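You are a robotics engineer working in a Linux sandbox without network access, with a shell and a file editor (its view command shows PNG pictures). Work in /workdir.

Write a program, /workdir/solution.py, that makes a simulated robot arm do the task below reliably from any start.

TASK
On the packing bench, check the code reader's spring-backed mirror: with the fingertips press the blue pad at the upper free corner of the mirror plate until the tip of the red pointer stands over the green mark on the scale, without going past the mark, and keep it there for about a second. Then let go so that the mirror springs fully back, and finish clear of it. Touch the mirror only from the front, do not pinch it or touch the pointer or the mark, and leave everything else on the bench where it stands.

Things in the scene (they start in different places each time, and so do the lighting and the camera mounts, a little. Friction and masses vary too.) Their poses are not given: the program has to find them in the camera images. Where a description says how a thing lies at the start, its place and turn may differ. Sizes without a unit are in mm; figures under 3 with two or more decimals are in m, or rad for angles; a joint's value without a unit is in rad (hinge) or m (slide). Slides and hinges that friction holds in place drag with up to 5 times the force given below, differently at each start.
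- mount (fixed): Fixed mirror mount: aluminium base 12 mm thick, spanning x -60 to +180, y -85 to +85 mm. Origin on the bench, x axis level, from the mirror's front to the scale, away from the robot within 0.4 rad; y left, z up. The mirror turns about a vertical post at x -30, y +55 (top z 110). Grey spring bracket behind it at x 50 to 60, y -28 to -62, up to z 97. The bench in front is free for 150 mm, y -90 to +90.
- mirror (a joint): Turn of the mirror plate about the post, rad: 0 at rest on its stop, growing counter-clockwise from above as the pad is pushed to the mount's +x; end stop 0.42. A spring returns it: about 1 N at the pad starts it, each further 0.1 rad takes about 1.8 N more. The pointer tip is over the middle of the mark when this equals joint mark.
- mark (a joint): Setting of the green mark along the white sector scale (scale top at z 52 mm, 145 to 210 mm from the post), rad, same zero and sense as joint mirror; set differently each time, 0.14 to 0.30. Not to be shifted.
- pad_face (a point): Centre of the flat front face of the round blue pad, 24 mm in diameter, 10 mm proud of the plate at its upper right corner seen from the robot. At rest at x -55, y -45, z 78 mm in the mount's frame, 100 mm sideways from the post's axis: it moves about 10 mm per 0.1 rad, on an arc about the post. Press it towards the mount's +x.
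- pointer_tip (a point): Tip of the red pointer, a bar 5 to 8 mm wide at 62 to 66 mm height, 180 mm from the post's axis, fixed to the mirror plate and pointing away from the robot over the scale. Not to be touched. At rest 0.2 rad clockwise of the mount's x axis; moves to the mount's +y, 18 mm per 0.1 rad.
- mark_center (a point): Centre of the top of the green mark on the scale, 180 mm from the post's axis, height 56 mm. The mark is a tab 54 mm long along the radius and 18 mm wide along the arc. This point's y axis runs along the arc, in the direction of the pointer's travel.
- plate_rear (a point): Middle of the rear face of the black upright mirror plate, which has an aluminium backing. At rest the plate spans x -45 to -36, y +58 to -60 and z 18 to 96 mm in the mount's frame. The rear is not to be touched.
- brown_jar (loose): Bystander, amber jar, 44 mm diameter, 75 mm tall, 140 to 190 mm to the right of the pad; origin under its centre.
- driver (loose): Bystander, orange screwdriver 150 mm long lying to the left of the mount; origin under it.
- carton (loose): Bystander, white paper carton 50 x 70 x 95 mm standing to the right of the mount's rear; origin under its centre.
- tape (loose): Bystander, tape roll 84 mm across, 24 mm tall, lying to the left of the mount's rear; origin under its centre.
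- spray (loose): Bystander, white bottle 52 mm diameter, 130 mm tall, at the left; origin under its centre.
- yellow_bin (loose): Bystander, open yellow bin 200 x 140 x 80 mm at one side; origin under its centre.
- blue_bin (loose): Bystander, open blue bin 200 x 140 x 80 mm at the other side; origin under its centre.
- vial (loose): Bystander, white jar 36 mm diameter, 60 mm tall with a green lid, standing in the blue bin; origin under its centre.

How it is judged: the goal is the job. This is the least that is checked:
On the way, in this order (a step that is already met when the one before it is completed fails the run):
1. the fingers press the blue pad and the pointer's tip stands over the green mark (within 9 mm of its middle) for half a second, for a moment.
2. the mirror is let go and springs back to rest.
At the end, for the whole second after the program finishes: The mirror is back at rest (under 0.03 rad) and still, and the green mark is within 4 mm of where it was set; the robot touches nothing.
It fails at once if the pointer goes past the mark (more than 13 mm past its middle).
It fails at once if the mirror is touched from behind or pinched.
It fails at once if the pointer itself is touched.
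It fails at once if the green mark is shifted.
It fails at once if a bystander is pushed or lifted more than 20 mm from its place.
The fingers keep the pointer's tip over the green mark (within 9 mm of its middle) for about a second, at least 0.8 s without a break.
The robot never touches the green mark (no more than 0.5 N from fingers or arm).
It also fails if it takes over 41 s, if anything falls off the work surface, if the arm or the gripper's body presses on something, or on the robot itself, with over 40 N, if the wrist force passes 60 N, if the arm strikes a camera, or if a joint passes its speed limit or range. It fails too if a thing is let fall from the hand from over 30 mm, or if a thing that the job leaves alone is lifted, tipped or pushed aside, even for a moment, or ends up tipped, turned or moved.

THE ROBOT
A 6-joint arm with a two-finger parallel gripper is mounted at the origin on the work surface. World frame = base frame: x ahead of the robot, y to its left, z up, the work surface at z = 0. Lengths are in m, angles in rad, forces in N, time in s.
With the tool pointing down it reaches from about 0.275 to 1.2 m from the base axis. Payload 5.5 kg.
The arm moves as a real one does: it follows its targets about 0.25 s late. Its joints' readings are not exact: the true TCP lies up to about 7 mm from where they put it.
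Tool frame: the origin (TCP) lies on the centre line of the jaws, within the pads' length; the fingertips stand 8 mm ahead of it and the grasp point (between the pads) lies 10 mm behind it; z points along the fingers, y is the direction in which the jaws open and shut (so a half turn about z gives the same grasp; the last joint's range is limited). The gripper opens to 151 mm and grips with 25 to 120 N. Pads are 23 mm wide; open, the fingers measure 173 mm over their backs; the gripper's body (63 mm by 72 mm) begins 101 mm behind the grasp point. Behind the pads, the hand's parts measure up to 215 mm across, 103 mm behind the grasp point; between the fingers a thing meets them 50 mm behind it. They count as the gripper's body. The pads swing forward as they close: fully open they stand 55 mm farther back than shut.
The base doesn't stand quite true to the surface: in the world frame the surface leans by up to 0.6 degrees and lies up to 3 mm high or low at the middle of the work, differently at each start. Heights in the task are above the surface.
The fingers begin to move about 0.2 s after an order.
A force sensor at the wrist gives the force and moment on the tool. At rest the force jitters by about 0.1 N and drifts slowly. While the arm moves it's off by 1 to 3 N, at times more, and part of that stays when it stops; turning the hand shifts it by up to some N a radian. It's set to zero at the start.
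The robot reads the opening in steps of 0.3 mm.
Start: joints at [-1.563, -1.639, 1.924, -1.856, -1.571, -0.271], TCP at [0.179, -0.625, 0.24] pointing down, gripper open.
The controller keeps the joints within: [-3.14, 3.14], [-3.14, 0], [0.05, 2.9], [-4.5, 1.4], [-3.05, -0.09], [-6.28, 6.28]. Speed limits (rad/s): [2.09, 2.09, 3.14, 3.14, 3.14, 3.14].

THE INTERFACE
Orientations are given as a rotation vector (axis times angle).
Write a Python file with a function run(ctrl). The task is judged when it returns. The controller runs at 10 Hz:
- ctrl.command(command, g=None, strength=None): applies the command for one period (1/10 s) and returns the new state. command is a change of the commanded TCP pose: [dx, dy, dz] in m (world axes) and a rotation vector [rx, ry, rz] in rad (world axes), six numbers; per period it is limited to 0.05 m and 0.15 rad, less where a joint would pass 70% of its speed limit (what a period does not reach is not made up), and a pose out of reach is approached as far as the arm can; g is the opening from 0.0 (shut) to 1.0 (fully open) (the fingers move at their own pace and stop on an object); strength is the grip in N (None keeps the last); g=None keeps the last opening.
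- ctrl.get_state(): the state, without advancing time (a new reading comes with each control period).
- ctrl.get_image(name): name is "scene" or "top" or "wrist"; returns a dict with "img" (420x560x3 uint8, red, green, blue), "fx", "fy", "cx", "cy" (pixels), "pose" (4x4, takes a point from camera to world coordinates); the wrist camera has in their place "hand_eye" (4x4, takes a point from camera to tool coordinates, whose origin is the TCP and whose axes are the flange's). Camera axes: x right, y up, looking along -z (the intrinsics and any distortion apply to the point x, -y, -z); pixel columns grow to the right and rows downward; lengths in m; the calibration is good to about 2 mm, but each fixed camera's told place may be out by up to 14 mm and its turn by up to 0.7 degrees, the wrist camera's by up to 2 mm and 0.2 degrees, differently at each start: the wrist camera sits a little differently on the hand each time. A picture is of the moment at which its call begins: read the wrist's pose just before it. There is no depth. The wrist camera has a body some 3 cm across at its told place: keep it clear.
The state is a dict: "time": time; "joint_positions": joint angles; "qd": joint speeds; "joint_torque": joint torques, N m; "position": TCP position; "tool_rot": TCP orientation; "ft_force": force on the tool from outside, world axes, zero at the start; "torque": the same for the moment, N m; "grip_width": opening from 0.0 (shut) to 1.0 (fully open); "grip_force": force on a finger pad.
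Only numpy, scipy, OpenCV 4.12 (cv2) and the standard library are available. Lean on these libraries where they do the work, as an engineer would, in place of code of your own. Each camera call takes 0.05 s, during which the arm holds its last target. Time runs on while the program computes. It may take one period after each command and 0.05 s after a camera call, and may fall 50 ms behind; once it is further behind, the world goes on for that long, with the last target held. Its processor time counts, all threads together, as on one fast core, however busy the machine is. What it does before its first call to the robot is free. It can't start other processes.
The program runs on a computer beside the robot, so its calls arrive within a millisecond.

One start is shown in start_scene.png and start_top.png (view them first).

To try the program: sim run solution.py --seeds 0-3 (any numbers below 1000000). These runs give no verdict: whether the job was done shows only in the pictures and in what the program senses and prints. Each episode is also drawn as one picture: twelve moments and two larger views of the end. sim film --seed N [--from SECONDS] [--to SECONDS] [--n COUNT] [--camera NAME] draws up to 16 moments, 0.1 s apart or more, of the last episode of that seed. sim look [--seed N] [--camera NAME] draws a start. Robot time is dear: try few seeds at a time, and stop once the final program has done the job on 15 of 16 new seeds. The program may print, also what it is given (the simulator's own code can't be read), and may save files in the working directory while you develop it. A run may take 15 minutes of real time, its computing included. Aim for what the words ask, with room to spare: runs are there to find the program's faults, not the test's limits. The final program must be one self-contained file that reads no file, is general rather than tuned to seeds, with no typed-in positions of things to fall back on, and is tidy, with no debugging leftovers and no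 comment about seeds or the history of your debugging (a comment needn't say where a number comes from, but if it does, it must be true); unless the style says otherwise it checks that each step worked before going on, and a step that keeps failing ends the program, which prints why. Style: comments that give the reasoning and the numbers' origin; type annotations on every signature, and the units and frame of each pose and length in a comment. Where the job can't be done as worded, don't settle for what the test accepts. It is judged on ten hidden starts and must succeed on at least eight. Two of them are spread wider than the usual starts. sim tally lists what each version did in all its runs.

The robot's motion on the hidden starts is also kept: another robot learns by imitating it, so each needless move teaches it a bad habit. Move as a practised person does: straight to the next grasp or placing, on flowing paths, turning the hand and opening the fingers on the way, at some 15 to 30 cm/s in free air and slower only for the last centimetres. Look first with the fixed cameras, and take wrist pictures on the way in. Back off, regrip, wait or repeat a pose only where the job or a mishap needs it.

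View /workdir/start_scene.png

View /workdir/start_top.png

```bash
cd /workdir; ls -la; sim --help; sim run --help; sim look --help; sim film --help; nproc; python -c "import matplotlib, PIL"
```

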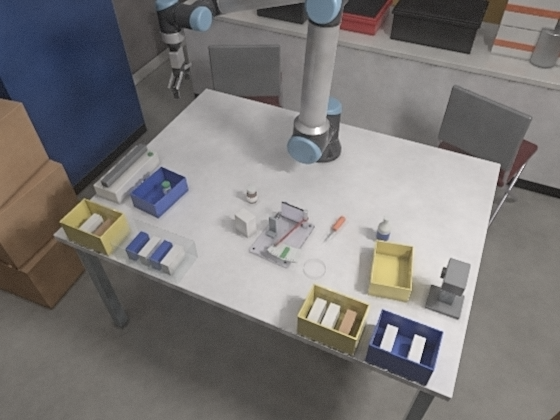

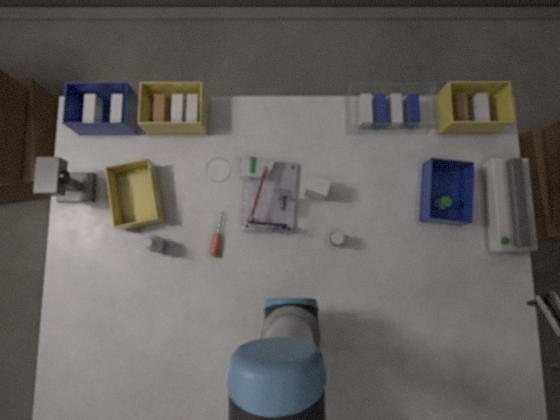

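```text
total 616
drwxr-xr-x  3 agent agent   4096 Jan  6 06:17 .
drwxr-xr-x 23 root  root    4096 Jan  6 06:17 ..
drwxr-xr-x  2 agent agent   4096 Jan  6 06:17 pics
-rw-r--r--  1 agent agent 317485 Jan  1  1970 start_scene.png
-rw-r--r--  1 agent agent 295497 Jan  1  1970 start_top.png
usage: sim [-h] {run,look,film,tally} ...

positional arguments:
  {run,look,film,tally}

options:
  -h, --help            show this help message and exit
usage: sim run [-h] [--seeds SEEDS] [--film] program

positional arguments:
  program

options:
  -h, --help     show this help message and exit
  --seeds SEEDS
  --film
usage: sim look [-h] [--seed SEED] [--camera CAMERA]

options:
  -h, --help       show this help message and exit
  --seed SEED
  --camera CAMERA
usage: sim film [-h] [--seed SEED] [--from START] [--to STOP] [--n N]
                [--camera CAMERA]

options:
  -h, --help       show this help message and exit
  --seed SEED
  --from START
  --to STOP
  --n N
  --camera CAMERA
4
Traceback (most recent call last):
  File "<string>", line 1, in <module>
    import matplotlib, PIL
ModuleNotFoundError: No module named 'matplotlib'
```

```bash
cd /workdir; mkdir -p d; cat > p0.py <<'E'
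import numpy as np, pickle, time, os
def run(ctrl):
    s=ctrl.get_state(); print(s)
    o={n:ctrl.get_image(n) for n in ("scene","top","wrist")}
    for n in o: print(n,{k:(np.round(v,4) if k!='img' else v.shape) for k,v in o[n].items()})
    pickle.dump((s,o),open(f"d/p0_{time.time_ns()}.pk","wb"))
E
sim run p0.py --seeds 0; ls d pics; sim look --seed 1; sim look --seed 1 --camera top;  sim look --seed 1 --camera wrist; sim tally
```

```text
seed 0: ran (1.45 s)
  peaks (forces smoothed over 0.04 s; joint_speed as a share of its limit): {'wrist_N': 0.04, 'joint_speed': 0.0}
  printed:
    {'time': 0.0, 'joint_positions': array([-1.56301356, -1.63870731,  1.9242259 , -1.85629499, -1.57080001,
           -0.27103527]), 'qd': array([ 0.00061634, -0.00036407, -0.00119661, -0.00025631, -0.00044476,
           -0.00028896]), 'joint_torque': array([-1.55442580e-01, -4.02001798e+01, -4.71478496e+01, -4.54921390e+00,
           -4.84964666e-03,  9.92937877e-03]), 'position': array([ 0.17886741, -0.62490508,  0.23999755]), 'tool_rot': array([-2.50856567e+00,  1.89119469e+00,  2.36364531e-05]), 'ft_force': array([0., 0., 0.]), 'torque': array([-3.72108151e-05, -5.23568056e-04,  3.16711762e-04]), 'grip_force': 0.0, 'grip_width': 0.9990716180371354}
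    scene {'img': (420, 560, 3), 'fx': np.float64(464.1862), 'fy': np.float64(464.1862), 'cx': np.float64(282.1276), 'cy': np.float64(211.101), 'pose': array([[-0.4224, -0.6534,  0.6281,  1.6609],
           [ 0.9062, -0.3185,  0.2781,  0.5535],
           [ 0.0183,  0.6867,  0.7267,  1.4289],
           [ 0.    ,  0.    ,  0.    ,  1.    ]])}
    top {'img': (420, 560, 3), 'fx': np.float64(388.7488), 'fy': np.float64(388.7488), 'cx': np.float64(277.8432), 'cy': np.float64(211.7706), 'pose': array([[ 0.0053,  0.9881, -0.1539,  0.3197],
           [-1.    ,  0.0043, -0.0064,  0.0231],
           [-0.0057,  0.1539,  0.9881,  1.3068],
           [ 0.    ,  0.    ,  0.    ,  1.    ]])}
    wrist {'img': (420, 560, 3), 'fx': np.float64(313.0651), 'fy': np.float64(313.0651), 'cx': np.float64(278.7142), 'cy': np.float64(212.3102), 'hand_eye': array([[-1.000e-03,  9.467e-01,  3.223e-01,  8.640e-02],
           [ 1.000e+00,  1.300e-03, -7.000e-04,  8.600e-03],
           [-1.100e-03,  3.223e-01, -9.467e-01, -2.146e-01],
           [ 0.000e+00,  0.000e+00,  0.000e+00,  1.000e+00]])}
1 run
d:
p0_1799216303006850970.pk

pics:
picture: /workdir/pics/look_1.png
picture: /workdir/pics/look_2.png
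picture: /workdir/pics/look_3.png
version 1, p0.py: 1 runs, on seeds 0; peak wrist force 0 N, highest fall 0 mm, largest shift of a thing to be left alone 0 mm
The program as it stands hasn't run.
```

View /workdir/pics/look_1.png

View /workdir/pics/look_2.png

View /workdir/pics/look_3.png

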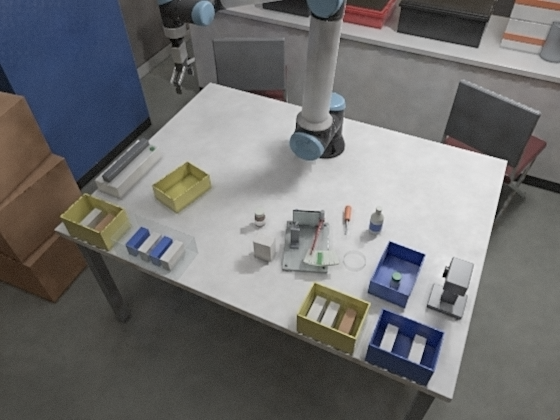

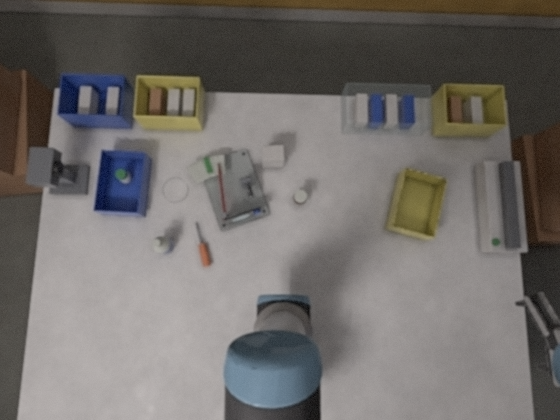

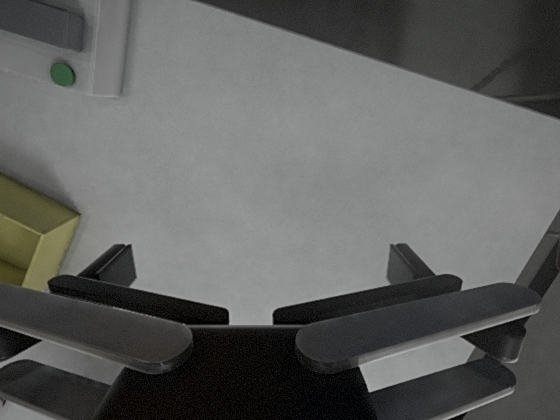

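```bash
cd /workdir; sim run p0.py --seeds 1-5 >/dev/null; cat > kin.py <<'E'
import numpy as np
from scipy.spatial.transform import Rotation as R
d=[.1807,0,0,.17415,.11985,.11655];a=[0,-.6127,-.57155,0,0,0];al=[np.pi/2,0,0,np.pi/2,-np.pi/2,0]
def fk(q,allf=False):
    T=np.diag([-1.,-1,1,1]);o=[]
    for i in range(6):
        c,s,ca,sa=np.cos(q[i]),np.sin(q[i]),np.cos(al[i]),np.sin(al[i])
        T=T@np.array([[c,-s*ca,s*sa,a[i]*c],[s,c*ca,-c*sa,a[i]*s],[0,sa,ca,d[i]],[0,0,0,1]]);o.append(T)
    return o if allf else T
if __name__=="__main__":
    q=[-1.56301356, -1.63870731,  1.9242259 , -1.85629499, -1.57080001,-0.27103527]
    print(fk(q).round(4)); print(R.from_rotvec([-2.50856567e+00,  1.89119469e+00,0]).as_matrix().round(4))
E
python kin.py; cat > v.py <<'E'
import pickle,glob,cv2,numpy as np
t=[]
for f in sorted(glob.glob('d/p0*')):
    s,o=pickle.load(open(f,'rb'));c=o['top']
    print(c['pose'][:3,3].round(3),c['fx'])
    t.append(cv2.resize(c['img'][120:290,180:360,::-1],None,fx=3,fy=3,interpolation=cv2.INTER_CUBIC))
cv2.imwrite('v.png',np.vstack([np.hstack(t[:3]),np.hstack(t[3:6])]))
E
python v.py
```

View /workdir/v.png

```text
[[-0.9614 -0.2752 -0.      0.179 ]
 [-0.2752  0.9614  0.     -0.6253]
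 [-0.      0.     -1.      0.5145]
 [ 0.      0.      0.      1.    ]]
[[ 0.2752 -0.9614  0.    ]
 [-0.9614 -0.2752  0.    ]
 [-0.     -0.     -1.    ]]
[0.32  0.023 1.307] 388.748832884162
[0.32  0.055 1.281] 388.748832884162
[0.329 0.015 1.317] 388.748832884162
[0.335 0.026 1.304] 388.748832884162
[0.311 0.013 1.289] 388.748832884162
[0.317 0.019 1.309] 388.748832884162
```

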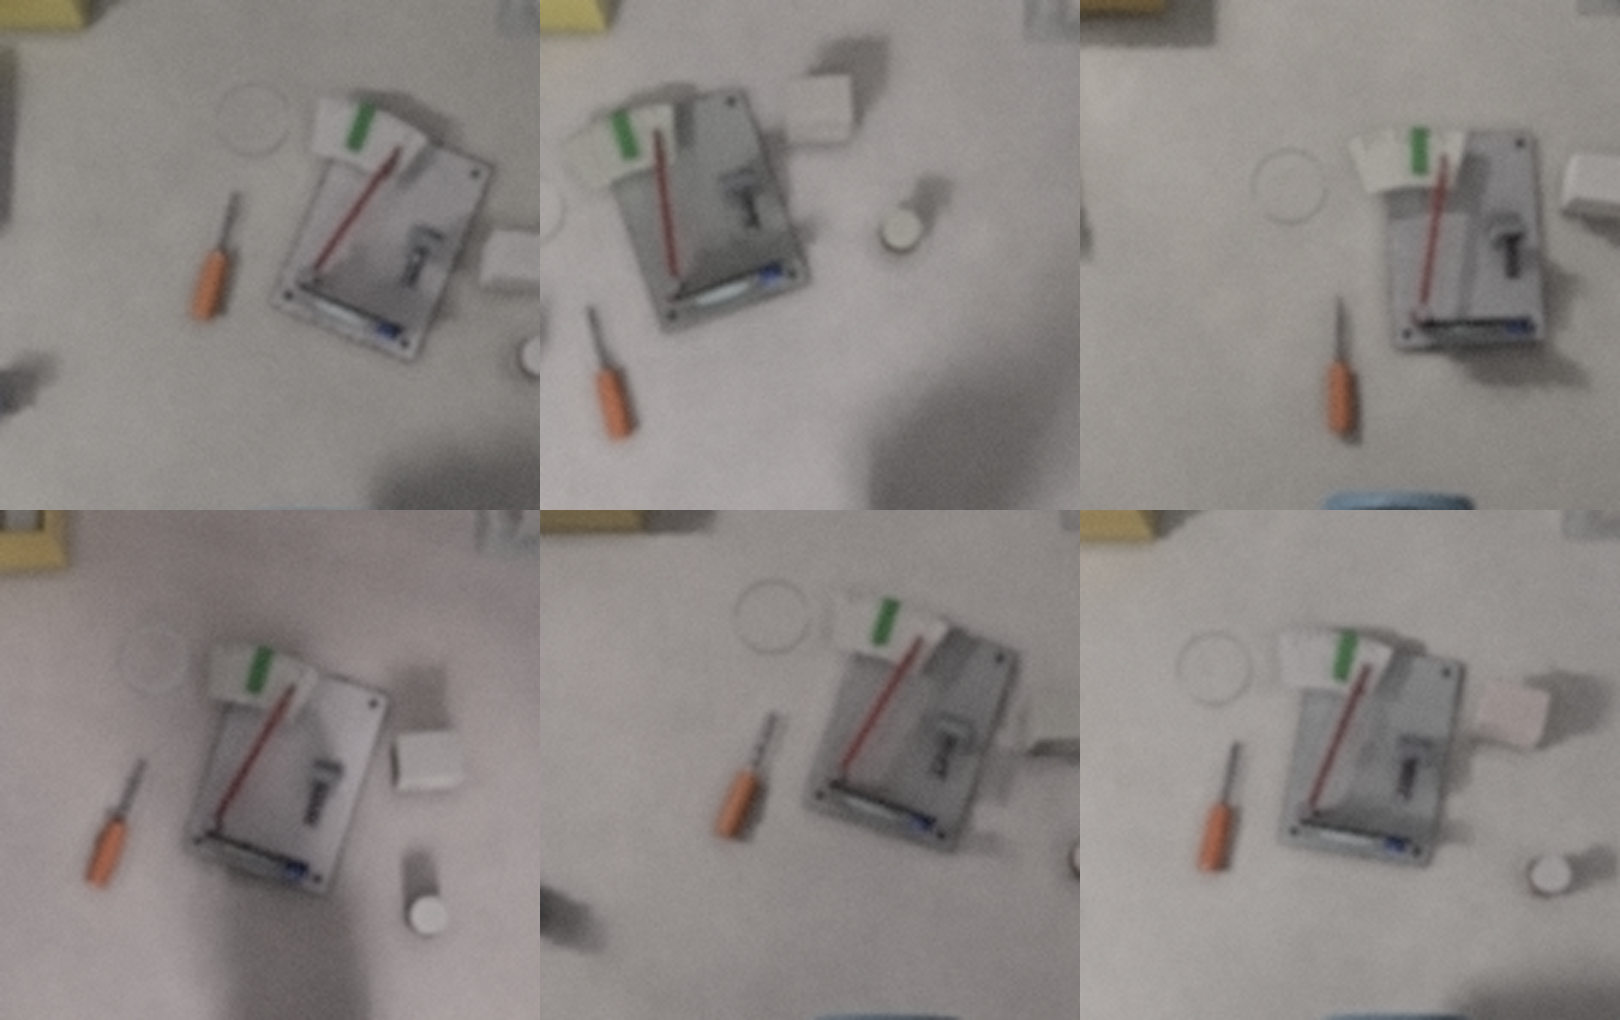

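```bash
cd /workdir; cat > v2.py <<'E'
import pickle,glob,cv2,numpy as np
t=[]
for f in sorted(glob.glob('d/p0*')):
    s,o=pickle.load(open(f,'rb'));c=o['top']
    im=cv2.GaussianBlur(c['img'].astype(np.float32),(0,0),0.8)
    im*=im.mean()/1/np.median(im[150:300,150:400].reshape(-1,3),0); r,g,b=im.transpose(2,0,1); S=r+g+b+30
    m=np.dstack([(b-np.maximum(r,g))/S,(g-np.maximum(r,b))/S,(r-np.maximum(g,b))/S])
    print(m[120:290,200:340].max((0,1)))
    t.append(cv2.resize(np.clip(m[120:290,180:360]*1500,0,255).astype(np.uint8),None,fx=3,fy=3,interpolation=cv2.INTER_NEAREST))
cv2.imwrite('v.png',np.vstack([np.hstack(t[:3]),np.hstack(t[3:6])]))
E
python v2.py; cat > ik.py <<'E'
from kin import *
from scipy.optimize import least_squares
def tcp(q):
    T=fk(q); T=T@np.array([[0,-1,0,0],[1,0,0,0],[0,0,1,.2745],[0,0,0,1.]]); return T
def ori(yaw,th):
    return R.from_euler('z',yaw).as_matrix()@np.array([[np.cos(th),0,np.sin(th)],[0,-1,0],[np.sin(th),0,-np.cos(th)]])
def ik(p,Rm,q0=[0,-1.6,2.3,-2.3,-1.57,0]):
    f=lambda q:np.r_[tcp(q)[:3,3]-p,R.from_matrix(tcp(q)[:3,:3].T@Rm).as_rotvec()]
    r=least_squares(f,q0);return r.x,r.cost
if __name__=="__main__":
  print(tcp([-1.56301356, -1.63870731,  1.9242259 , -1.85629499, -1.57080001,-0.27103527]).round(3))
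  for x in (.36,.40,.44,.5):
    for th in (10,20,30,40):
      print(x,th,[ik(np.array([x,y,.075]),ori(yaw,np.radians(th)))[0][1:5].round(2).tolist() for y,yaw in((0,-.4),(0,0),(0,.6))])
E
python ik.py
```

View /workdir/v.png

```text
[0.08981468 0.09272089 0.12535676]
[0.10376149 0.10719637 0.13644235]
[0.08459507 0.09018585 0.12932698]
[0.09383206 0.10384117 0.13602598]
[0.08531447 0.10107993 0.12561452]
[0.09337723 0.09351941 0.1424071 ]
[[-0.275  0.961 -0.     0.179]
 [ 0.961  0.275  0.    -0.625]
 [ 0.     0.    -1.     0.24 ]
 [ 0.     0.     0.     1.   ]]
0.36 10 [[-2.31, 2.66, -2.09, -1.55], [-2.34, 2.66, -2.02, -1.47], [-2.3, 2.63, -1.94, -1.4]]
0.36 20 [[-2.53, 2.76, -2.15, -1.51], [-2.65, 2.75, -1.89, -1.3], [-2.49, 2.68, -1.74, -1.22]]
0.36 30 [[-2.86, 2.85, -2.07, -1.42], [-3.24, 2.7, -1.03, -1.05], [-2.66, 2.7, -1.39, -1.09]]
0.36 40 [[-3.41, 2.88, -1.67, -1.25], [-3.32, 2.75, -1.01, -0.89], [-2.73, 2.71, -1.03, -1.09]]
0.4 10 [[-2.16, 2.62, -2.2, -1.56], [-2.19, 2.62, -2.15, -1.48], [-2.16, 2.59, -2.06, -1.41]]
0.4 20 [[-2.31, 2.73, -2.33, -1.54], [-2.41, 2.73, -2.16, -1.35], [-2.31, 2.66, -1.95, -1.22]]
0.4 30 [[-2.48, 2.84, -2.45, -1.51], [-2.81, 2.81, -1.87, -1.13], [-2.46, 2.71, -1.71, -1.06]]
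0.4 40 [[-2.74, 2.96, -2.48, -1.46], [-3.32, 2.76, -1.01, -0.88], [-2.55, 2.73, -1.38, -0.96]]
0.44 10 [[-2.04, 2.57, -2.27, -1.57], [-2.06, 2.57, -2.24, -1.49], [-2.04, 2.54, -2.14, -1.41]]
0.44 20 [[-2.15, 2.69, -2.46, -1.57], [-2.22, 2.69, -2.33, -1.38], [-2.16, 2.63, -2.11, -1.23]]
0.44 30 [[-2.23, 2.81, -2.67, -1.56], [-2.46, 2.81, -2.31, -1.21], [-2.28, 2.69, -1.97, -1.05]]
0.44 40 [[-2.25, 2.93, -2.95, -1.56], [-3.01, 2.88, -1.74, -0.94], [-2.37, 2.74, -1.72, -0.9]]
0.5 10 [[-1.88, 2.48, -2.35, -1.58], [-1.9, 2.49, -2.33, -1.5], [-1.88, 2.46, -2.23, -1.42]]
0.5 20 [[-1.95, 2.61, -2.57, -1.59], [-2.01, 2.62, -2.5, -1.41], [-1.97, 2.56, -2.27, -1.24]]
0.5 30 [[-1.98, 2.73, -2.84, -1.61], [-2.11, 2.76, -2.66, -1.28], [-2.05, 2.64, -2.25, -1.05]]
0.5 40 [[-1.91, 2.85, -3.2, -1.63], [-2.23, 2.89, -2.77, -1.1], [-2.11, 2.72, -2.14, -0.87]]
```

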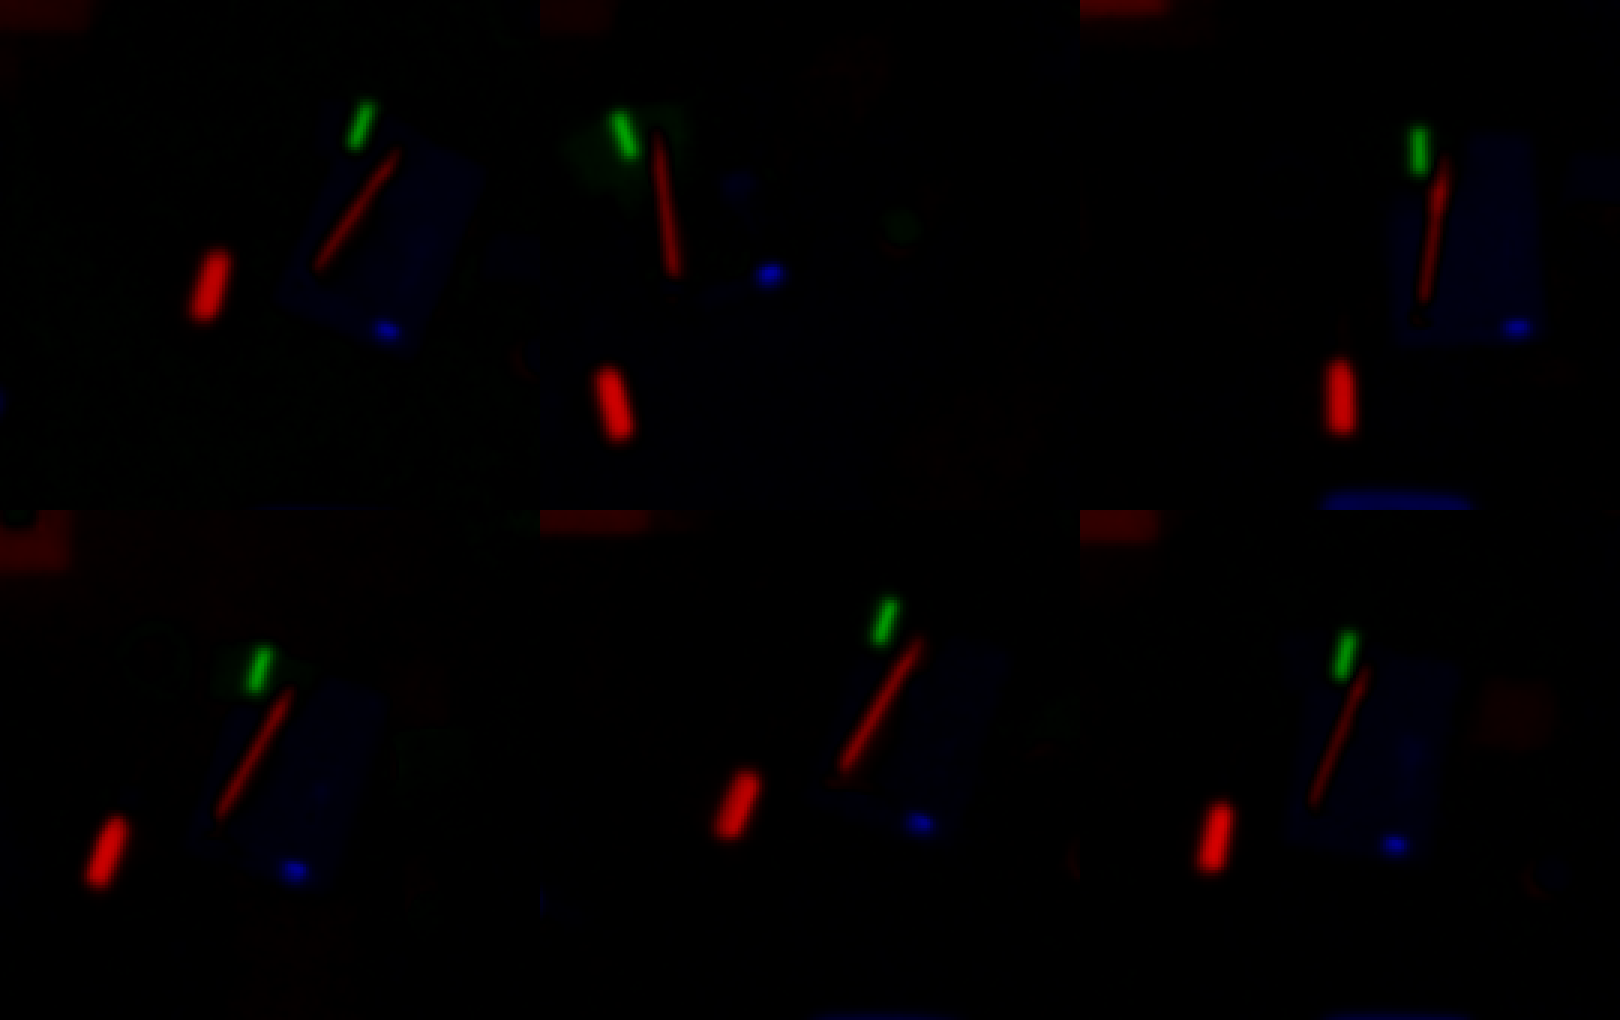

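```bash
cd /workdir; cat > solution.py <<'E'
"""Press the mirror's blue pad until the pointer stands over the mark, hold, let go.

1. A fixed camera finds the mount from its red pointer, green mark and blue pad.
2. The hand flies to the front of the pad, shutting its fingers on the way; wrist
   pictures taken in flight place the pad relative to the hand.
3. The fingertips carry the pad round the post while a camera reads the pointer.
4. They hold for a second, go back along the same arc and withdraw.

Lengths are in m and angles in rad. "World" is the robot's base frame. The "plate frame"
has its origin on the bench under the post and the mount's axes; it turns with the mirror.
"""
from __future__ import annotations

from dataclasses import dataclass, replace
from typing import Any

import cv2
import numpy as np
from scipy.optimize import least_squares
from scipy.spatial.transform import Rotation

# Geometry from the task's description, in the plate frame (mount frame less the post's x, y).
PAD_FACE = np.array([-0.025, -0.100, 0.078])    # m, centre of the pad's front face
PAD_MIDDLE = np.array([-0.020, -0.100, 0.078])  # m, centre of the 10 mm thick disc
POINTER_REST = -0.2       # rad, pointer's direction from the plate frame's x axis
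POINTER_HEIGHT = 0.065    # m, between the bar's middle (64 mm) and its top (66 mm)
MARK_HEIGHT = 0.056       # m
TIP_RADIUS = 0.180        # m, post's axis to the pointer's tip and to the mark's centre

# The hand leans so that the fingertips' edge leads and the rest stays off the plate. A
# steeper lean would fold the elbow to its limit, as the mount stands close to the base.
LEAN = np.radians(20.0)
FINGERTIP_EDGE = np.array([0.0115, 0.0, 0.008])  # m, tool frame: half a pad's width, tip
AIM_LOW = 0.002           # m below the pad's centre: too high would slip over the pad
STANDOFF = 0.020          # m in front of the pad where the flight has slowed to press speed
PAD_LEVER = 0.100         # m of pad travel per rad of the mirror

PERIOD = 0.1              # s, control period
FLIGHT_SPEED = 0.28       # m/s
PRESS_SPEED = 0.035       # m/s
ACCELERATION = 0.5        # m/s^2
FORCE_LIMIT = 18.0        # N: the spring needs 6.4 N at most and the sensor may be 3 N off
ON_MARK = 0.02            # rad, 3.6 mm at the tip, where the task allows 9 mm
AT_REST = 0.02            # rad, where the task allows 0.03
HOLD_TIME = 1.0           # s
ATTEMPTS = 3

RED, GREEN, BLUE = 0, 1, 2


class StepFailed(Exception):
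    """A step did not do what it should; the message says why."""


def turn_z(angle: float) -> np.ndarray:
    """Rotation matrix for `angle` (rad) counter-clockwise about the vertical."""
    return Rotation.from_rotvec([0.0, 0.0, angle]).as_matrix()


@dataclass(frozen=True)
class Mount:
    """Where the mount stands, as one camera sees it."""

    post: np.ndarray  # m, world: foot of the post's axis
    yaw: float        # rad, the mount's x axis from the world's
    mark: float       # rad, mirror turn that puts the pointer over the mark

    def point(self, local: np.ndarray, turn: float = 0.0) -> np.ndarray:
        """World position (m) of a plate-frame point (m) with the mirror at `turn` (rad)."""
        return self.post + turn_z(self.yaw + turn) @ local

    def dial_point(self, turn: Any, radius: Any, height: float) -> np.ndarray:
        """World points (m) at `radius` and `height` (m) along the pointer at `turn` (rad)."""
        heading = self.yaw + POINTER_REST + np.asarray(turn)
        x, y = radius * np.cos(heading), radius * np.sin(heading)
        return self.post + np.stack([x, y, np.full_like(x, height)], axis=-1)


class View:
    """One picture with its camera's pose (4x4, camera to world, m)."""

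    def __init__(self, shot: dict[str, Any], pose: np.ndarray) -> None:
        self.image = cv2.GaussianBlur(shot["img"].astype(np.float32), (0, 0), 0.8)
        # Most of any picture is grey bench or floor, so the median gives the light's tint.
        grey = np.median(self.image[::6, ::6].reshape(-1, 3), axis=0) + 1.0
        self.image *= (grey.mean() / grey).astype(np.float32)
        self.focal = np.array([shot["fx"], -shot["fy"]])  # px; rows run against camera y
        self.centre = np.array([shot["cx"], shot["cy"]])  # px
        self.axes, self.origin = pose[:3, :3], pose[:3, 3]

    def colour(self, channel: int) -> np.ndarray:
        """Lead of one channel over the other two as a share of brightness: 0 for grey."""
        planes = list(cv2.split(self.image))
        own = planes.pop(channel)
        # The 30 grey levels keep the noise in black areas from looking coloured.
        return (own - np.maximum(*planes)) / (own + planes[0] + planes[1] + 30.0)

    def project(self, points: np.ndarray) -> np.ndarray:
        """Pixels (column, row) of world points (m)."""
        local = (points - self.origin) @ self.axes
        return self.centre + self.focal * local[..., :2] / -local[..., 2:]

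    def on_plane(self, pixels: np.ndarray, height: float) -> np.ndarray:
        """World points (m) where the pixels' rays meet the level plane at `height` (m)."""
        flat = (pixels - self.centre) / self.focal
        rays = np.concatenate([flat, -np.ones_like(flat[..., :1])], axis=-1) @ self.axes.T
        return self.origin + rays * (height - self.origin[2]) / rays[..., 2:]

    def sample(self, strength: np.ndarray, points: np.ndarray) -> np.ndarray:
        """Values of a colour map at a 2-D grid of world points (m); 0 outside the picture."""
        return cv2.remap(strength, self.project(points).astype(np.float32), None,
                         cv2.INTER_LINEAR)

    def blobs(self, channel: int, height: float, areas: tuple[float, float]) -> list[np.ndarray]:
        """Centres (px) of whole colour patches whose area (m^2) at `height` (m) is in range."""
        strength = self.colour(channel)
        # The coloured parts score 0.08 and more, the tinted greys about 0.02.
        count, labels, stats, _ = cv2.connectedComponentsWithStats(
            (strength > 0.04).astype(np.uint8))
        centres = []
        for label in range(1, count):
            left, top, width, depth, size = stats[label]
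            if (size < 6 or min(left, top) == 0 or left + width == labels.shape[1]
                    or top + depth == labels.shape[0]):
                continue
            box = np.s_[top:top + depth, left:left + width]
            patch = np.where(labels[box] == label, strength[box], 0.0)
            # Half of the peak is the outline; capping there evens out the faces' shading.
            weight = np.clip(patch / patch.max() - 0.3, 0.0, 0.3) / 0.3
            moments = cv2.moments(weight)
            centre = np.array([moments["m10"], moments["m01"]]) / moments["m00"] + [left, top]
            pixel_size = np.linalg.norm(self.on_plane(centre, height) - self.origin) / self.focal[0]
            if areas[0] < moments["m00"] * pixel_size ** 2 < areas[1]:
                centres.append(centre)
        return centres


def fixed_view(ctrl: Any, name: str) -> View:
    """Take a picture with the fixed camera `name`."""
    shot = ctrl.get_image(name)
    return View(shot, shot["pose"])


def wrist_view(ctrl: Any) -> View:
    """Take a wrist picture, posed by the reading just before it."""
    state = ctrl.get_state()
    shot = ctrl.get_image("wrist")
    tool = np.eye(4)  # tool to world, m
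    tool[:3, :3] = Rotation.from_rotvec(state["tool_rot"]).as_matrix()
    tool[:3, 3] = state["position"]
    return View(shot, tool @ shot["hand_eye"])
E
cat > t1.py <<'E'
from solution import *
import pickle,glob
def search(view):
    red=np.minimum(view.colour(RED),0.06); best=(0,None)
    radii=np.linspace(0.03,0.16,14)
    for px in view.blobs(GREEN,MARK_HEIGHT,(4e-4,20e-4)):
        c=view.on_plane(px,MARK_HEIGHT)
        for yaw_m in np.arange(-1,1,.01):
            post=c-[.18*np.cos(yaw_m),.18*np.sin(yaw_m),MARK_HEIGHT]
            ms=np.arange(.1,.35,.01)
            m=Mount(post,yaw_m-POINTER_REST,0)
            s=view.sample(red,m.dial_point(-ms[:,None],radii[None],POINTER_HEIGHT)).mean(1)
            i=s.argmax()
            if s[i]>best[0]: best=(s[i],Mount(post,m.yaw-ms[i],ms[i]))
    return best
if __name__=="__main__":
  for f in sorted(glob.glob('d/p0*')):
    s,o=pickle.load(open(f,'rb'))
    for n in('top','scene'):
        v=View(o[n],o[n]['pose']); sc,m=search(v)
        print(n,round(sc,3),m.post.round(4),round(m.yaw,3),round(m.mark,3),m.point(PAD_MIDDLE).round(4),[v.on_plane(p,.078).round(4) for p in v.blobs(BLUE,.078,(1e-4,9e-4))])
E
python t1.py
```

```text
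top 0.043 [0.5127 0.0157 0.    ] -0.41 0.29 [ 0.4545 -0.0681  0.078 ] [array([ 0.4537, -0.0665,  0.078 ]), array([0.3731, 0.3474, 0.078 ])]
scene 0.028 [0.4902 0.0177 0.    ] -0.37 0.27 [ 0.4354 -0.0683  0.078 ] [array([0.402 , 0.3937, 0.078 ])]
top 0.057 [0.4874 0.2024 0.    ] 0.34 0.2 [0.5018 0.1014 0.078 ] [array([0.5051, 0.1014, 0.078 ]), array([ 0.2367, -0.0418,  0.078 ]), array([ 0.1096, -0.0192,  0.078 ]), array([0.1062, 0.0403, 0.078 ])]
scene 0.034 [ 0.5235  0.1847 -0.    ] 0.4 0.19 [0.544  0.0848 0.078 ] [array([0.4809, 0.3914, 0.078 ])]
top 0.056 [ 0.4506 -0.0307  0.    ] 0.05 0.17 [ 0.4357 -0.1315  0.078 ] [array([ 0.4344, -0.1324,  0.078 ]), array([0.3282, 0.4672, 0.078 ]), array([0.2442, 0.0435, 0.078 ]), array([ 0.2452, -0.0419,  0.078 ])]
scene 0.055 [ 0.4597 -0.0211  0.    ] 0.06 0.16 [ 0.4458 -0.1221  0.078 ] [array([-0.776 , -1.2278,  0.078 ])]
top 0.058 [0.4817 0.1143 0.    ] -0.35 0.24 [0.4286 0.0272 0.078 ] [array([0.4293, 0.0275, 0.078 ]), array([0.3472, 0.4275, 0.078 ]), array([ 0.234 , -0.0521,  0.078 ])]
scene 0.008 [0.4675 0.0983 0.    ] -0.33 0.25 [0.4162 0.0102 0.078 ] [array([0.3845, 0.4616, 0.078 ])]
top 0.059 [0.5205 0.0577 0.    ] -0.35 0.25 [ 0.4674 -0.0293  0.078 ] [array([ 0.4679, -0.0312,  0.078 ]), array([0.3844, 0.3782, 0.078 ]), array([ 0.2558, -0.0404,  0.078 ])]
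scene 0.039 [0.508  0.0714 0.    ] -0.33 0.25 [ 0.4567 -0.0167  0.078 ] [array([-1.0812, -0.4877,  0.078 ]), array([ 0.0358, -0.0648,  0.078 ])]
top 0.037 [0.4751 0.0934 0.    ] -0.19 0.16 [ 0.4366 -0.001   0.078 ] [array([4.378e-01, 4.000e-04, 7.800e-02]), array([0.3598, 0.4035, 0.078 ]), array([0.249 , 0.0553, 0.078 ])]
scene 0.03 [0.4745 0.0725 0.    ] -0.14 0.15 [ 0.4407 -0.0237  0.078 ] [array([-0.9515, -1.6355,  0.078 ]), array([-0.8288, -1.2629,  0.078 ]), array([ 0.0679, -0.1196,  0.078 ])]
/workdir/solution.py:131: RuntimeWarning: invalid value encountered in divide
  centre = np.array([moments["m10"], moments["m01"]]) / moments["m00"] + [left, top]
```

```bash
cd /workdir; python - <<'E'
s=open('solution.py').read()
s=s.replace('''            moments = cv2.moments(weight)
            centre = np.array([moments["m10"], moments["m01"]]) / moments["m00"] + [left, top]
''','''            centre = np.array(center_of_mass(weight))[::-1] + [left, top]
''').replace('moments["m00"] * pixel','weight.sum() * pixel').replace("from scipy.optimize","from scipy.interpolate import BPoly\nfrom scipy.ndimage import center_of_mass\nfrom scipy.optimize")
s+='''

def trace_pointer(view: View, mount: Mount, turns: np.ndarray) -> np.ndarray:
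    """World points (m) on the pointer's centre line, sought among the mirror `turns` (rad)."""
    red = view.colour(RED)
    radii = np.linspace(0.040, 0.145, 22)  # m: clear of the post and short of the green mark
    fan = view.sample(red, mount.dial_point(turns[:, None], radii, POINTER_HEIGHT))
    turn = turns[np.median(fan, axis=1).argmax()]
    across = np.linspace(-0.014, 0.014, 29)[:, None]  # m to either side of that ray
    grid = mount.dial_point(turn + across / radii, radii, POINTER_HEIGHT)
    cuts = view.sample(red, grid)
    cuts -= np.median(cuts[[0, 1, -2, -1]], axis=0)
    peaks = cuts.max(axis=0)
    seen = peaks > max(0.012, 0.5 * np.median(peaks))
    if seen.sum() < 10:
        raise StepFailed("the pointer cannot be seen")
    weights = np.maximum(cuts - 0.4 * peaks, 0.0)[:, seen, None]
    return (weights * grid[:, seen]).sum(axis=0) / weights.sum(axis=0)


def read_turn(view: View, mount: Mount) -> float:
    """The mirror's turn (rad), from the pointer's bearing about the post."""
    points = trace_pointer(view, mount, np.arange(-0.05, 0.45, 0.01))
    local = (points - mount.post) @ turn_z(mount.yaw + POINTER_REST)
    return float(np.median(np.arctan2(local[:, 1], local[:, 0])))


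def find_pad(view: View, expected: np.ndarray, reach: float) -> np.ndarray | None:
    """Pixel of the pad's middle, if it shows within `reach` (m) of `expected` (m, world)."""
    # The pad shows 240 mm^2 edge-on and up to 510 mm^2 aslant; blur adds to that.
    for pixel in view.blobs(BLUE, expected[2], (1e-4, 9e-4)):
        if np.linalg.norm(view.on_plane(pixel, expected[2]) - expected) < reach:
            return pixel
    return None


def find_mount(view: View) -> Mount:
    """Find the mount at rest: a green patch with a red bar beside it and the pad in front."""
    red = np.minimum(view.colour(RED), 0.04)  # capped, so the screwdriver cannot outweigh the bar
    settings = np.arange(0.10, 0.35, 0.01)    # rad: the mark's range with some to spare
    radii = np.linspace(0.03, 0.16, 14)       # m
    best_score, guess, mark_centre = 0.012, None, None
    for pixel in view.blobs(GREEN, MARK_HEIGHT, (4e-4, 20e-4)):  # the mark is 972 mm^2
        centre = view.on_plane(pixel, MARK_HEIGHT)
        for bearing in np.arange(-1.2, 1.2, 0.02):  # rad, world, from the post to the mark
            post = centre - turn_z(bearing) @ [TIP_RADIUS, 0.0, MARK_HEIGHT]
            at_mark = Mount(post, bearing - POINTER_REST, 0.0)
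            rays = at_mark.dial_point(-settings[:, None], radii, POINTER_HEIGHT)
            scores = view.sample(red, rays).mean(axis=1)
            if scores.max() > best_score:
                setting = settings[scores.argmax()]
                best_score, mark_centre = scores.max(), centre
                guess = Mount(post, at_mark.yaw - setting, setting)
    if guess is None:
        raise StepFailed("no green mark with a red pointer beside it is in view")
    bar = trace_pointer(view, guess, np.zeros(1))
    pad_pixel = find_pad(view, guess.point(PAD_MIDDLE), 0.02)

    def misfit(x: np.ndarray) -> np.ndarray:
        """Distances (m) from model to picture for x = post x, y (m), yaw, mark (rad)."""
        mount = Mount(np.array([x[0], x[1], 0.0]), x[2], x[3])
        parts = [0.5 * (bar - mount.post) @ turn_z(mount.yaw + POINTER_REST)[:, 1],
                 mount.dial_point(mount.mark, TIP_RADIUS, MARK_HEIGHT) - mark_centre]
        if pad_pixel is not None:
            parts.append(0.5 * (mount.point(PAD_MIDDLE) - view.on_plane(pad_pixel, PAD_MIDDLE[2])))
        return np.concatenate(parts)

    x = least_squares(misfit, [*guess.post[:2], guess.yaw, guess.mark],
                      loss="soft_l1", f_scale=0.001).x
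    return Mount(np.array([x[0], x[1], 0.0]), x[2], x[3])


class PadTracker:
    """Triangulates the pad from wrist pictures, which share the arm's own position error."""

    def __init__(self, mount: Mount) -> None:
        self.mount = mount
        self.sightings: list[tuple[View, np.ndarray]] = []  # each with the pad's pixel

    def add(self, view: View) -> None:
        """Use a wrist picture to correct the mount's position, if it shows the pad."""
        expected = self.mount.point(PAD_MIDDLE)
        # The fixed camera's errors, 14 mm and 0.7 degrees at 1.3 m, and the arm's make 37 mm.
        pixel = find_pad(view, expected, 0.05)
        if pixel is None:
            return
        self.sightings.append((view, pixel))

        def misfit(pad: np.ndarray) -> np.ndarray:
            """Errors for a pad position (m, world): 1 px counts as 5 mm off the told height."""
            errors = [seen.project(pad) - at for seen, at in self.sightings]
            return np.append(errors, (pad[2] - PAD_MIDDLE[2]) / 0.005)

        pad = least_squares(misfit, expected, loss="soft_l1", x_scale=0.001).x
        self.mount = replace(self.mount, post=self.mount.post + pad - expected)


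class Arm:
    """Keeps the commanded TCP pose (m, world), as the controller takes only its changes."""

    def __init__(self, ctrl: Any) -> None:
        self.ctrl = ctrl
        self.state = ctrl.get_state()
        self.position = np.array(self.state["position"])
        self.rotation = Rotation.from_rotvec(self.state["tool_rot"])

    def step(self, position: np.ndarray, rotation: Rotation) -> None:
        """Command a TCP pose (m, world) for one period, with the fingers shut lightly."""
        change = np.append(position - self.position, (rotation * self.rotation.inv()).as_rotvec())
        self.state = self.ctrl.command(change, g=0.0, strength=25.0)
        self.position, self.rotation = position, rotation

    def check_force(self) -> None:
        """Fail if the hand meets more than the mirror's spring."""
        force = np.linalg.norm(self.state["ft_force"])
        if force > FORCE_LIMIT:
            raise StepFailed(f"the hand met {force:.0f} N")


def press_pose(mount: Mount, turn: float) -> tuple[np.ndarray, Rotation]:
    """TCP pose (m, world) that holds the mirror at `turn` (rad).

    The hand turns with the plate, so both fingertips stay square on the pad without sliding.
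    A negative `turn` continues the arc's tangent into the free space in front of the pad.
    """
    contact = PAD_FACE - [0.0, 0.0, AIM_LOW] + min(turn, 0.0) * np.cross([0, 0, 1], PAD_FACE)
    turn = max(turn, 0.0)
    # Tool x, the camera's side, faces the plate; the fingers point down and forward.
    rotation = Rotation.from_euler("xyz", [np.pi, -LEAN, mount.yaw + turn])
    return mount.point(contact, turn) - rotation.apply(FINGERTIP_EDGE), rotation


def flight_path(start: np.ndarray, mount: Mount) -> np.ndarray:
    """Closely spaced TCP positions (m, world) from `start` to the standoff before the pad."""
    end = press_pose(mount, -STANDOFF / PAD_LEVER)[0]
    lead_in = press_pose(mount, -(STANDOFF + 0.025) / PAD_LEVER)[0]
    # Staying high until over the free bench clears the bins and jars (130 mm at most).
    above = lead_in + [0.0, 0.0, 0.75 * (start[2] - end[2])]
    # Blending radius, azimuth and height swings the hand round the base, not across it.
    polar = [np.array([np.hypot(p[0], p[1]), np.arctan2(p[1], p[0]), p[2]])
             for p in (start, above, lead_in, end)]
    polar.insert(1, np.append(0.5 * (polar[0] + polar[1])[:2], start[2]))
    radius, azimuth, height = BPoly(np.array(polar)[:, None], [0, 1])(np.linspace(0, 1, 200)).T
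    return np.column_stack([radius * np.cos(azimuth), radius * np.sin(azimuth), height])


def fly_to_pad(arm: Arm, mount: Mount) -> Mount:
    """Fly to the standoff, steering by wrist pictures; return the mount as the hand sees it."""
    path = flight_path(arm.position, mount)
    lengths = np.append(0.0, np.cumsum(np.linalg.norm(np.diff(path, axis=0), axis=1)))  # m
    first_rotation = arm.rotation
    hand_turn = (press_pose(mount, 0.0)[1] * first_rotation.inv()).as_rotvec()
    tracker = PadTracker(mount)
    shift = np.zeros(3)  # m, world: the part of the wrist camera's correction applied so far
    travelled, speed, steps = 0.0, 0.0, 0
    while travelled < lengths[-1]:
        braking = np.sqrt(PRESS_SPEED ** 2 + ACCELERATION * (lengths[-1] - travelled))
        speed = min(speed + ACCELERATION * PERIOD, FLIGHT_SPEED, braking)
        travelled = min(travelled + speed * PERIOD, lengths[-1])
        shift += np.clip(0.5 * (tracker.mount.post - mount.post - shift), -0.005, 0.005)
        share = min(travelled / (0.95 * lengths[-1]), 1.0)
        eased = np.sin(0.5 * np.pi * share)
        arm.step(shift + [np.interp(travelled, lengths, axis) for axis in path.T],
                 Rotation.from_rotvec(eased * hand_turn) * first_rotation)
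        arm.check_force()
        steps += 1
        if steps % 2 == 0 and lengths[-1] - travelled < 0.30:
            tracker.add(wrist_view(arm.ctrl))
    if len(tracker.sightings) < 2:
        raise StepFailed("the wrist camera did not find the blue pad")
    return tracker.mount


def press_and_hold(arm: Arm, mount: Mount, dial: Mount) -> float:
    """Press until the pointer is over the mark and hold; return the commanded turn (rad)."""
    command = -STANDOFF / PAD_LEVER
    since = None
    deadline = arm.state["time"] + 8.0
    while arm.state["time"] < deadline:
        arm.check_force()
        turn = read_turn(fixed_view(arm.ctrl, "top"), dial)
        tangent = np.cross([0, 0, 1], arm.position - mount.post)
        tangent = turn_z(mount.yaw + max(command, 0.0)) @ np.cross([0, 0, 1], PAD_FACE)
        lag = (arm.position - arm.state["position"]) @ tangent / (tangent @ tangent)
        error = dial.mark - turn
        print(f"{arm.state['time']:.2f} cmd {command:.3f} lag {lag:.3f} turn {turn:.3f} err {error:.3f} F", arm.state['ft_force'].round(1))
        if command - lag - turn > 0.12:
            raise StepFailed("the pointer does not follow the fingers")
        if abs(error) > ON_MARK:
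            since = None
            command += np.clip(0.8 * (error - lag), -0.05, 0.05)
        elif since is None:
            since = arm.state["time"]
        elif arm.state["time"] - since >= HOLD_TIME:
            return command
        arm.step(*press_pose(mount, command))
    raise StepFailed("the pointer did not settle over the mark")


def run(ctrl: Any) -> None:
    arm = Arm(ctrl)
    dial = find_mount(fixed_view(ctrl, "top"))
    print(dial)
    mount = fly_to_pad(arm, dial)
    print(mount)
    command = press_and_hold(arm, mount, dial)
    while command > -0.3:
        command -= 0.07
        arm.step(*press_pose(mount, command))
    for _ in range(5):
        arm.step(arm.position, arm.rotation)
    print(read_turn(fixed_view(arm.ctrl, "top"), dial))
'''
open('solution.py','w').write(s)
E
cat > t2.py <<'E'
from solution import *
import pickle,glob,time,kin
from ik import ik
for f in sorted(glob.glob('d/p0*')):
    s,o=pickle.load(open(f,'rb'))
    for n in('top','scene'):
        t=time.time()
        try:
            v=View(o[n],o[n]['pose']); m=find_mount(v); t1=time.time(); r=read_turn(v,m)
            print(n,m.post.round(4),round(m.yaw,3),round(m.mark,3),round(r,4),round(t1-t,3),round(time.time()-t1,3))
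        except StepFailed as e: print(n,e)
print(press_pose(m,0)[1].as_matrix().round(2),flight_path(s['position'],m)[::15].round(3))
E
python t2.py
cat > mk.sh <<'E'
cat solution.py > dev.py
cat >> dev.py <<'F'

import pickle as _pk, time as _t
_run=run
class _W:
    def __init__(s,c): s.c=c; s.log=[]; s.ims=[]
    def get_state(s): return s.c.get_state()
    def command(s,cmd,g=None,strength=None):
        st=s.c.command(cmd,g=g,strength=strength); s.log.append((np.array(cmd),st)); return st
    def get_image(s,n):
        st=s.c.get_state(); o=s.c.get_image(n); s.ims.append((n,st,o))
        if EXTRA and n=='top' and len(s.ims)>1: s.ims.append(('wrist2',s.c.get_state(),s.c.get_image('wrist')))
        return o
def run(ctrl):
    w=_W(ctrl)
    try: _run(w)
    finally: _pk.dump((w.log,w.ims),open(f"d/r_{_t.time_ns()}.pk","wb"))
F
echo "EXTRA=${1:-0}" >> dev.py
E

```

```text
top [0.5125 0.0162 0.    ] -0.408 0.285 -0.003 0.133 0.011
scene [0.4902 0.0177 0.    ] -0.38 0.28 -0.0003 0.059 0.003
top [0.4883 0.2002 0.    ] 0.36 0.193 -0.0008 0.103 0.003
scene [0.5231 0.1857 0.    ] 0.4 0.184 -0.0006 0.044 0.003
top [ 0.4503 -0.0309  0.    ] 0.058 0.164 -0.0013 0.111 0.003
scene [ 0.4598 -0.0228  0.    ] 0.07 0.16 0.0015 0.059 0.003
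top [0.4815 0.1136 0.    ] -0.348 0.242 -0.0005 0.117 0.003
scene no green mark with a red pointer beside it is in view
top [0.5197 0.0558 0.    ] -0.333 0.245 -0.0007 0.09 0.003
scene [0.5074 0.0691 0.    ] -0.303 0.236 0.001 0.053 0.003
top [0.4753 0.0935 0.    ] -0.19 0.16 -0.0016 0.113 0.003
scene [0.4746 0.0734 0.    ] -0.15 0.155 -0.0018 0.059 0.002
[[ 0.93 -0.15  0.34]
 [-0.14 -0.99 -0.05]
 [ 0.34  0.   -0.94]] [[ 0.179 -0.625  0.24 ]
 [ 0.277 -0.543  0.239]
 [ 0.349 -0.451  0.234]
 [ 0.395 -0.358  0.226]
 [ 0.419 -0.272  0.216]
 [ 0.426 -0.198  0.202]
 [ 0.423 -0.137  0.186]
 [ 0.415 -0.09   0.168]
 [ 0.405 -0.056  0.149]
 [ 0.398 -0.033  0.13 ]
 [ 0.393 -0.018  0.112]
 [ 0.392 -0.011  0.097]
 [ 0.395 -0.009  0.085]
 [ 0.401 -0.011  0.08 ]]
```

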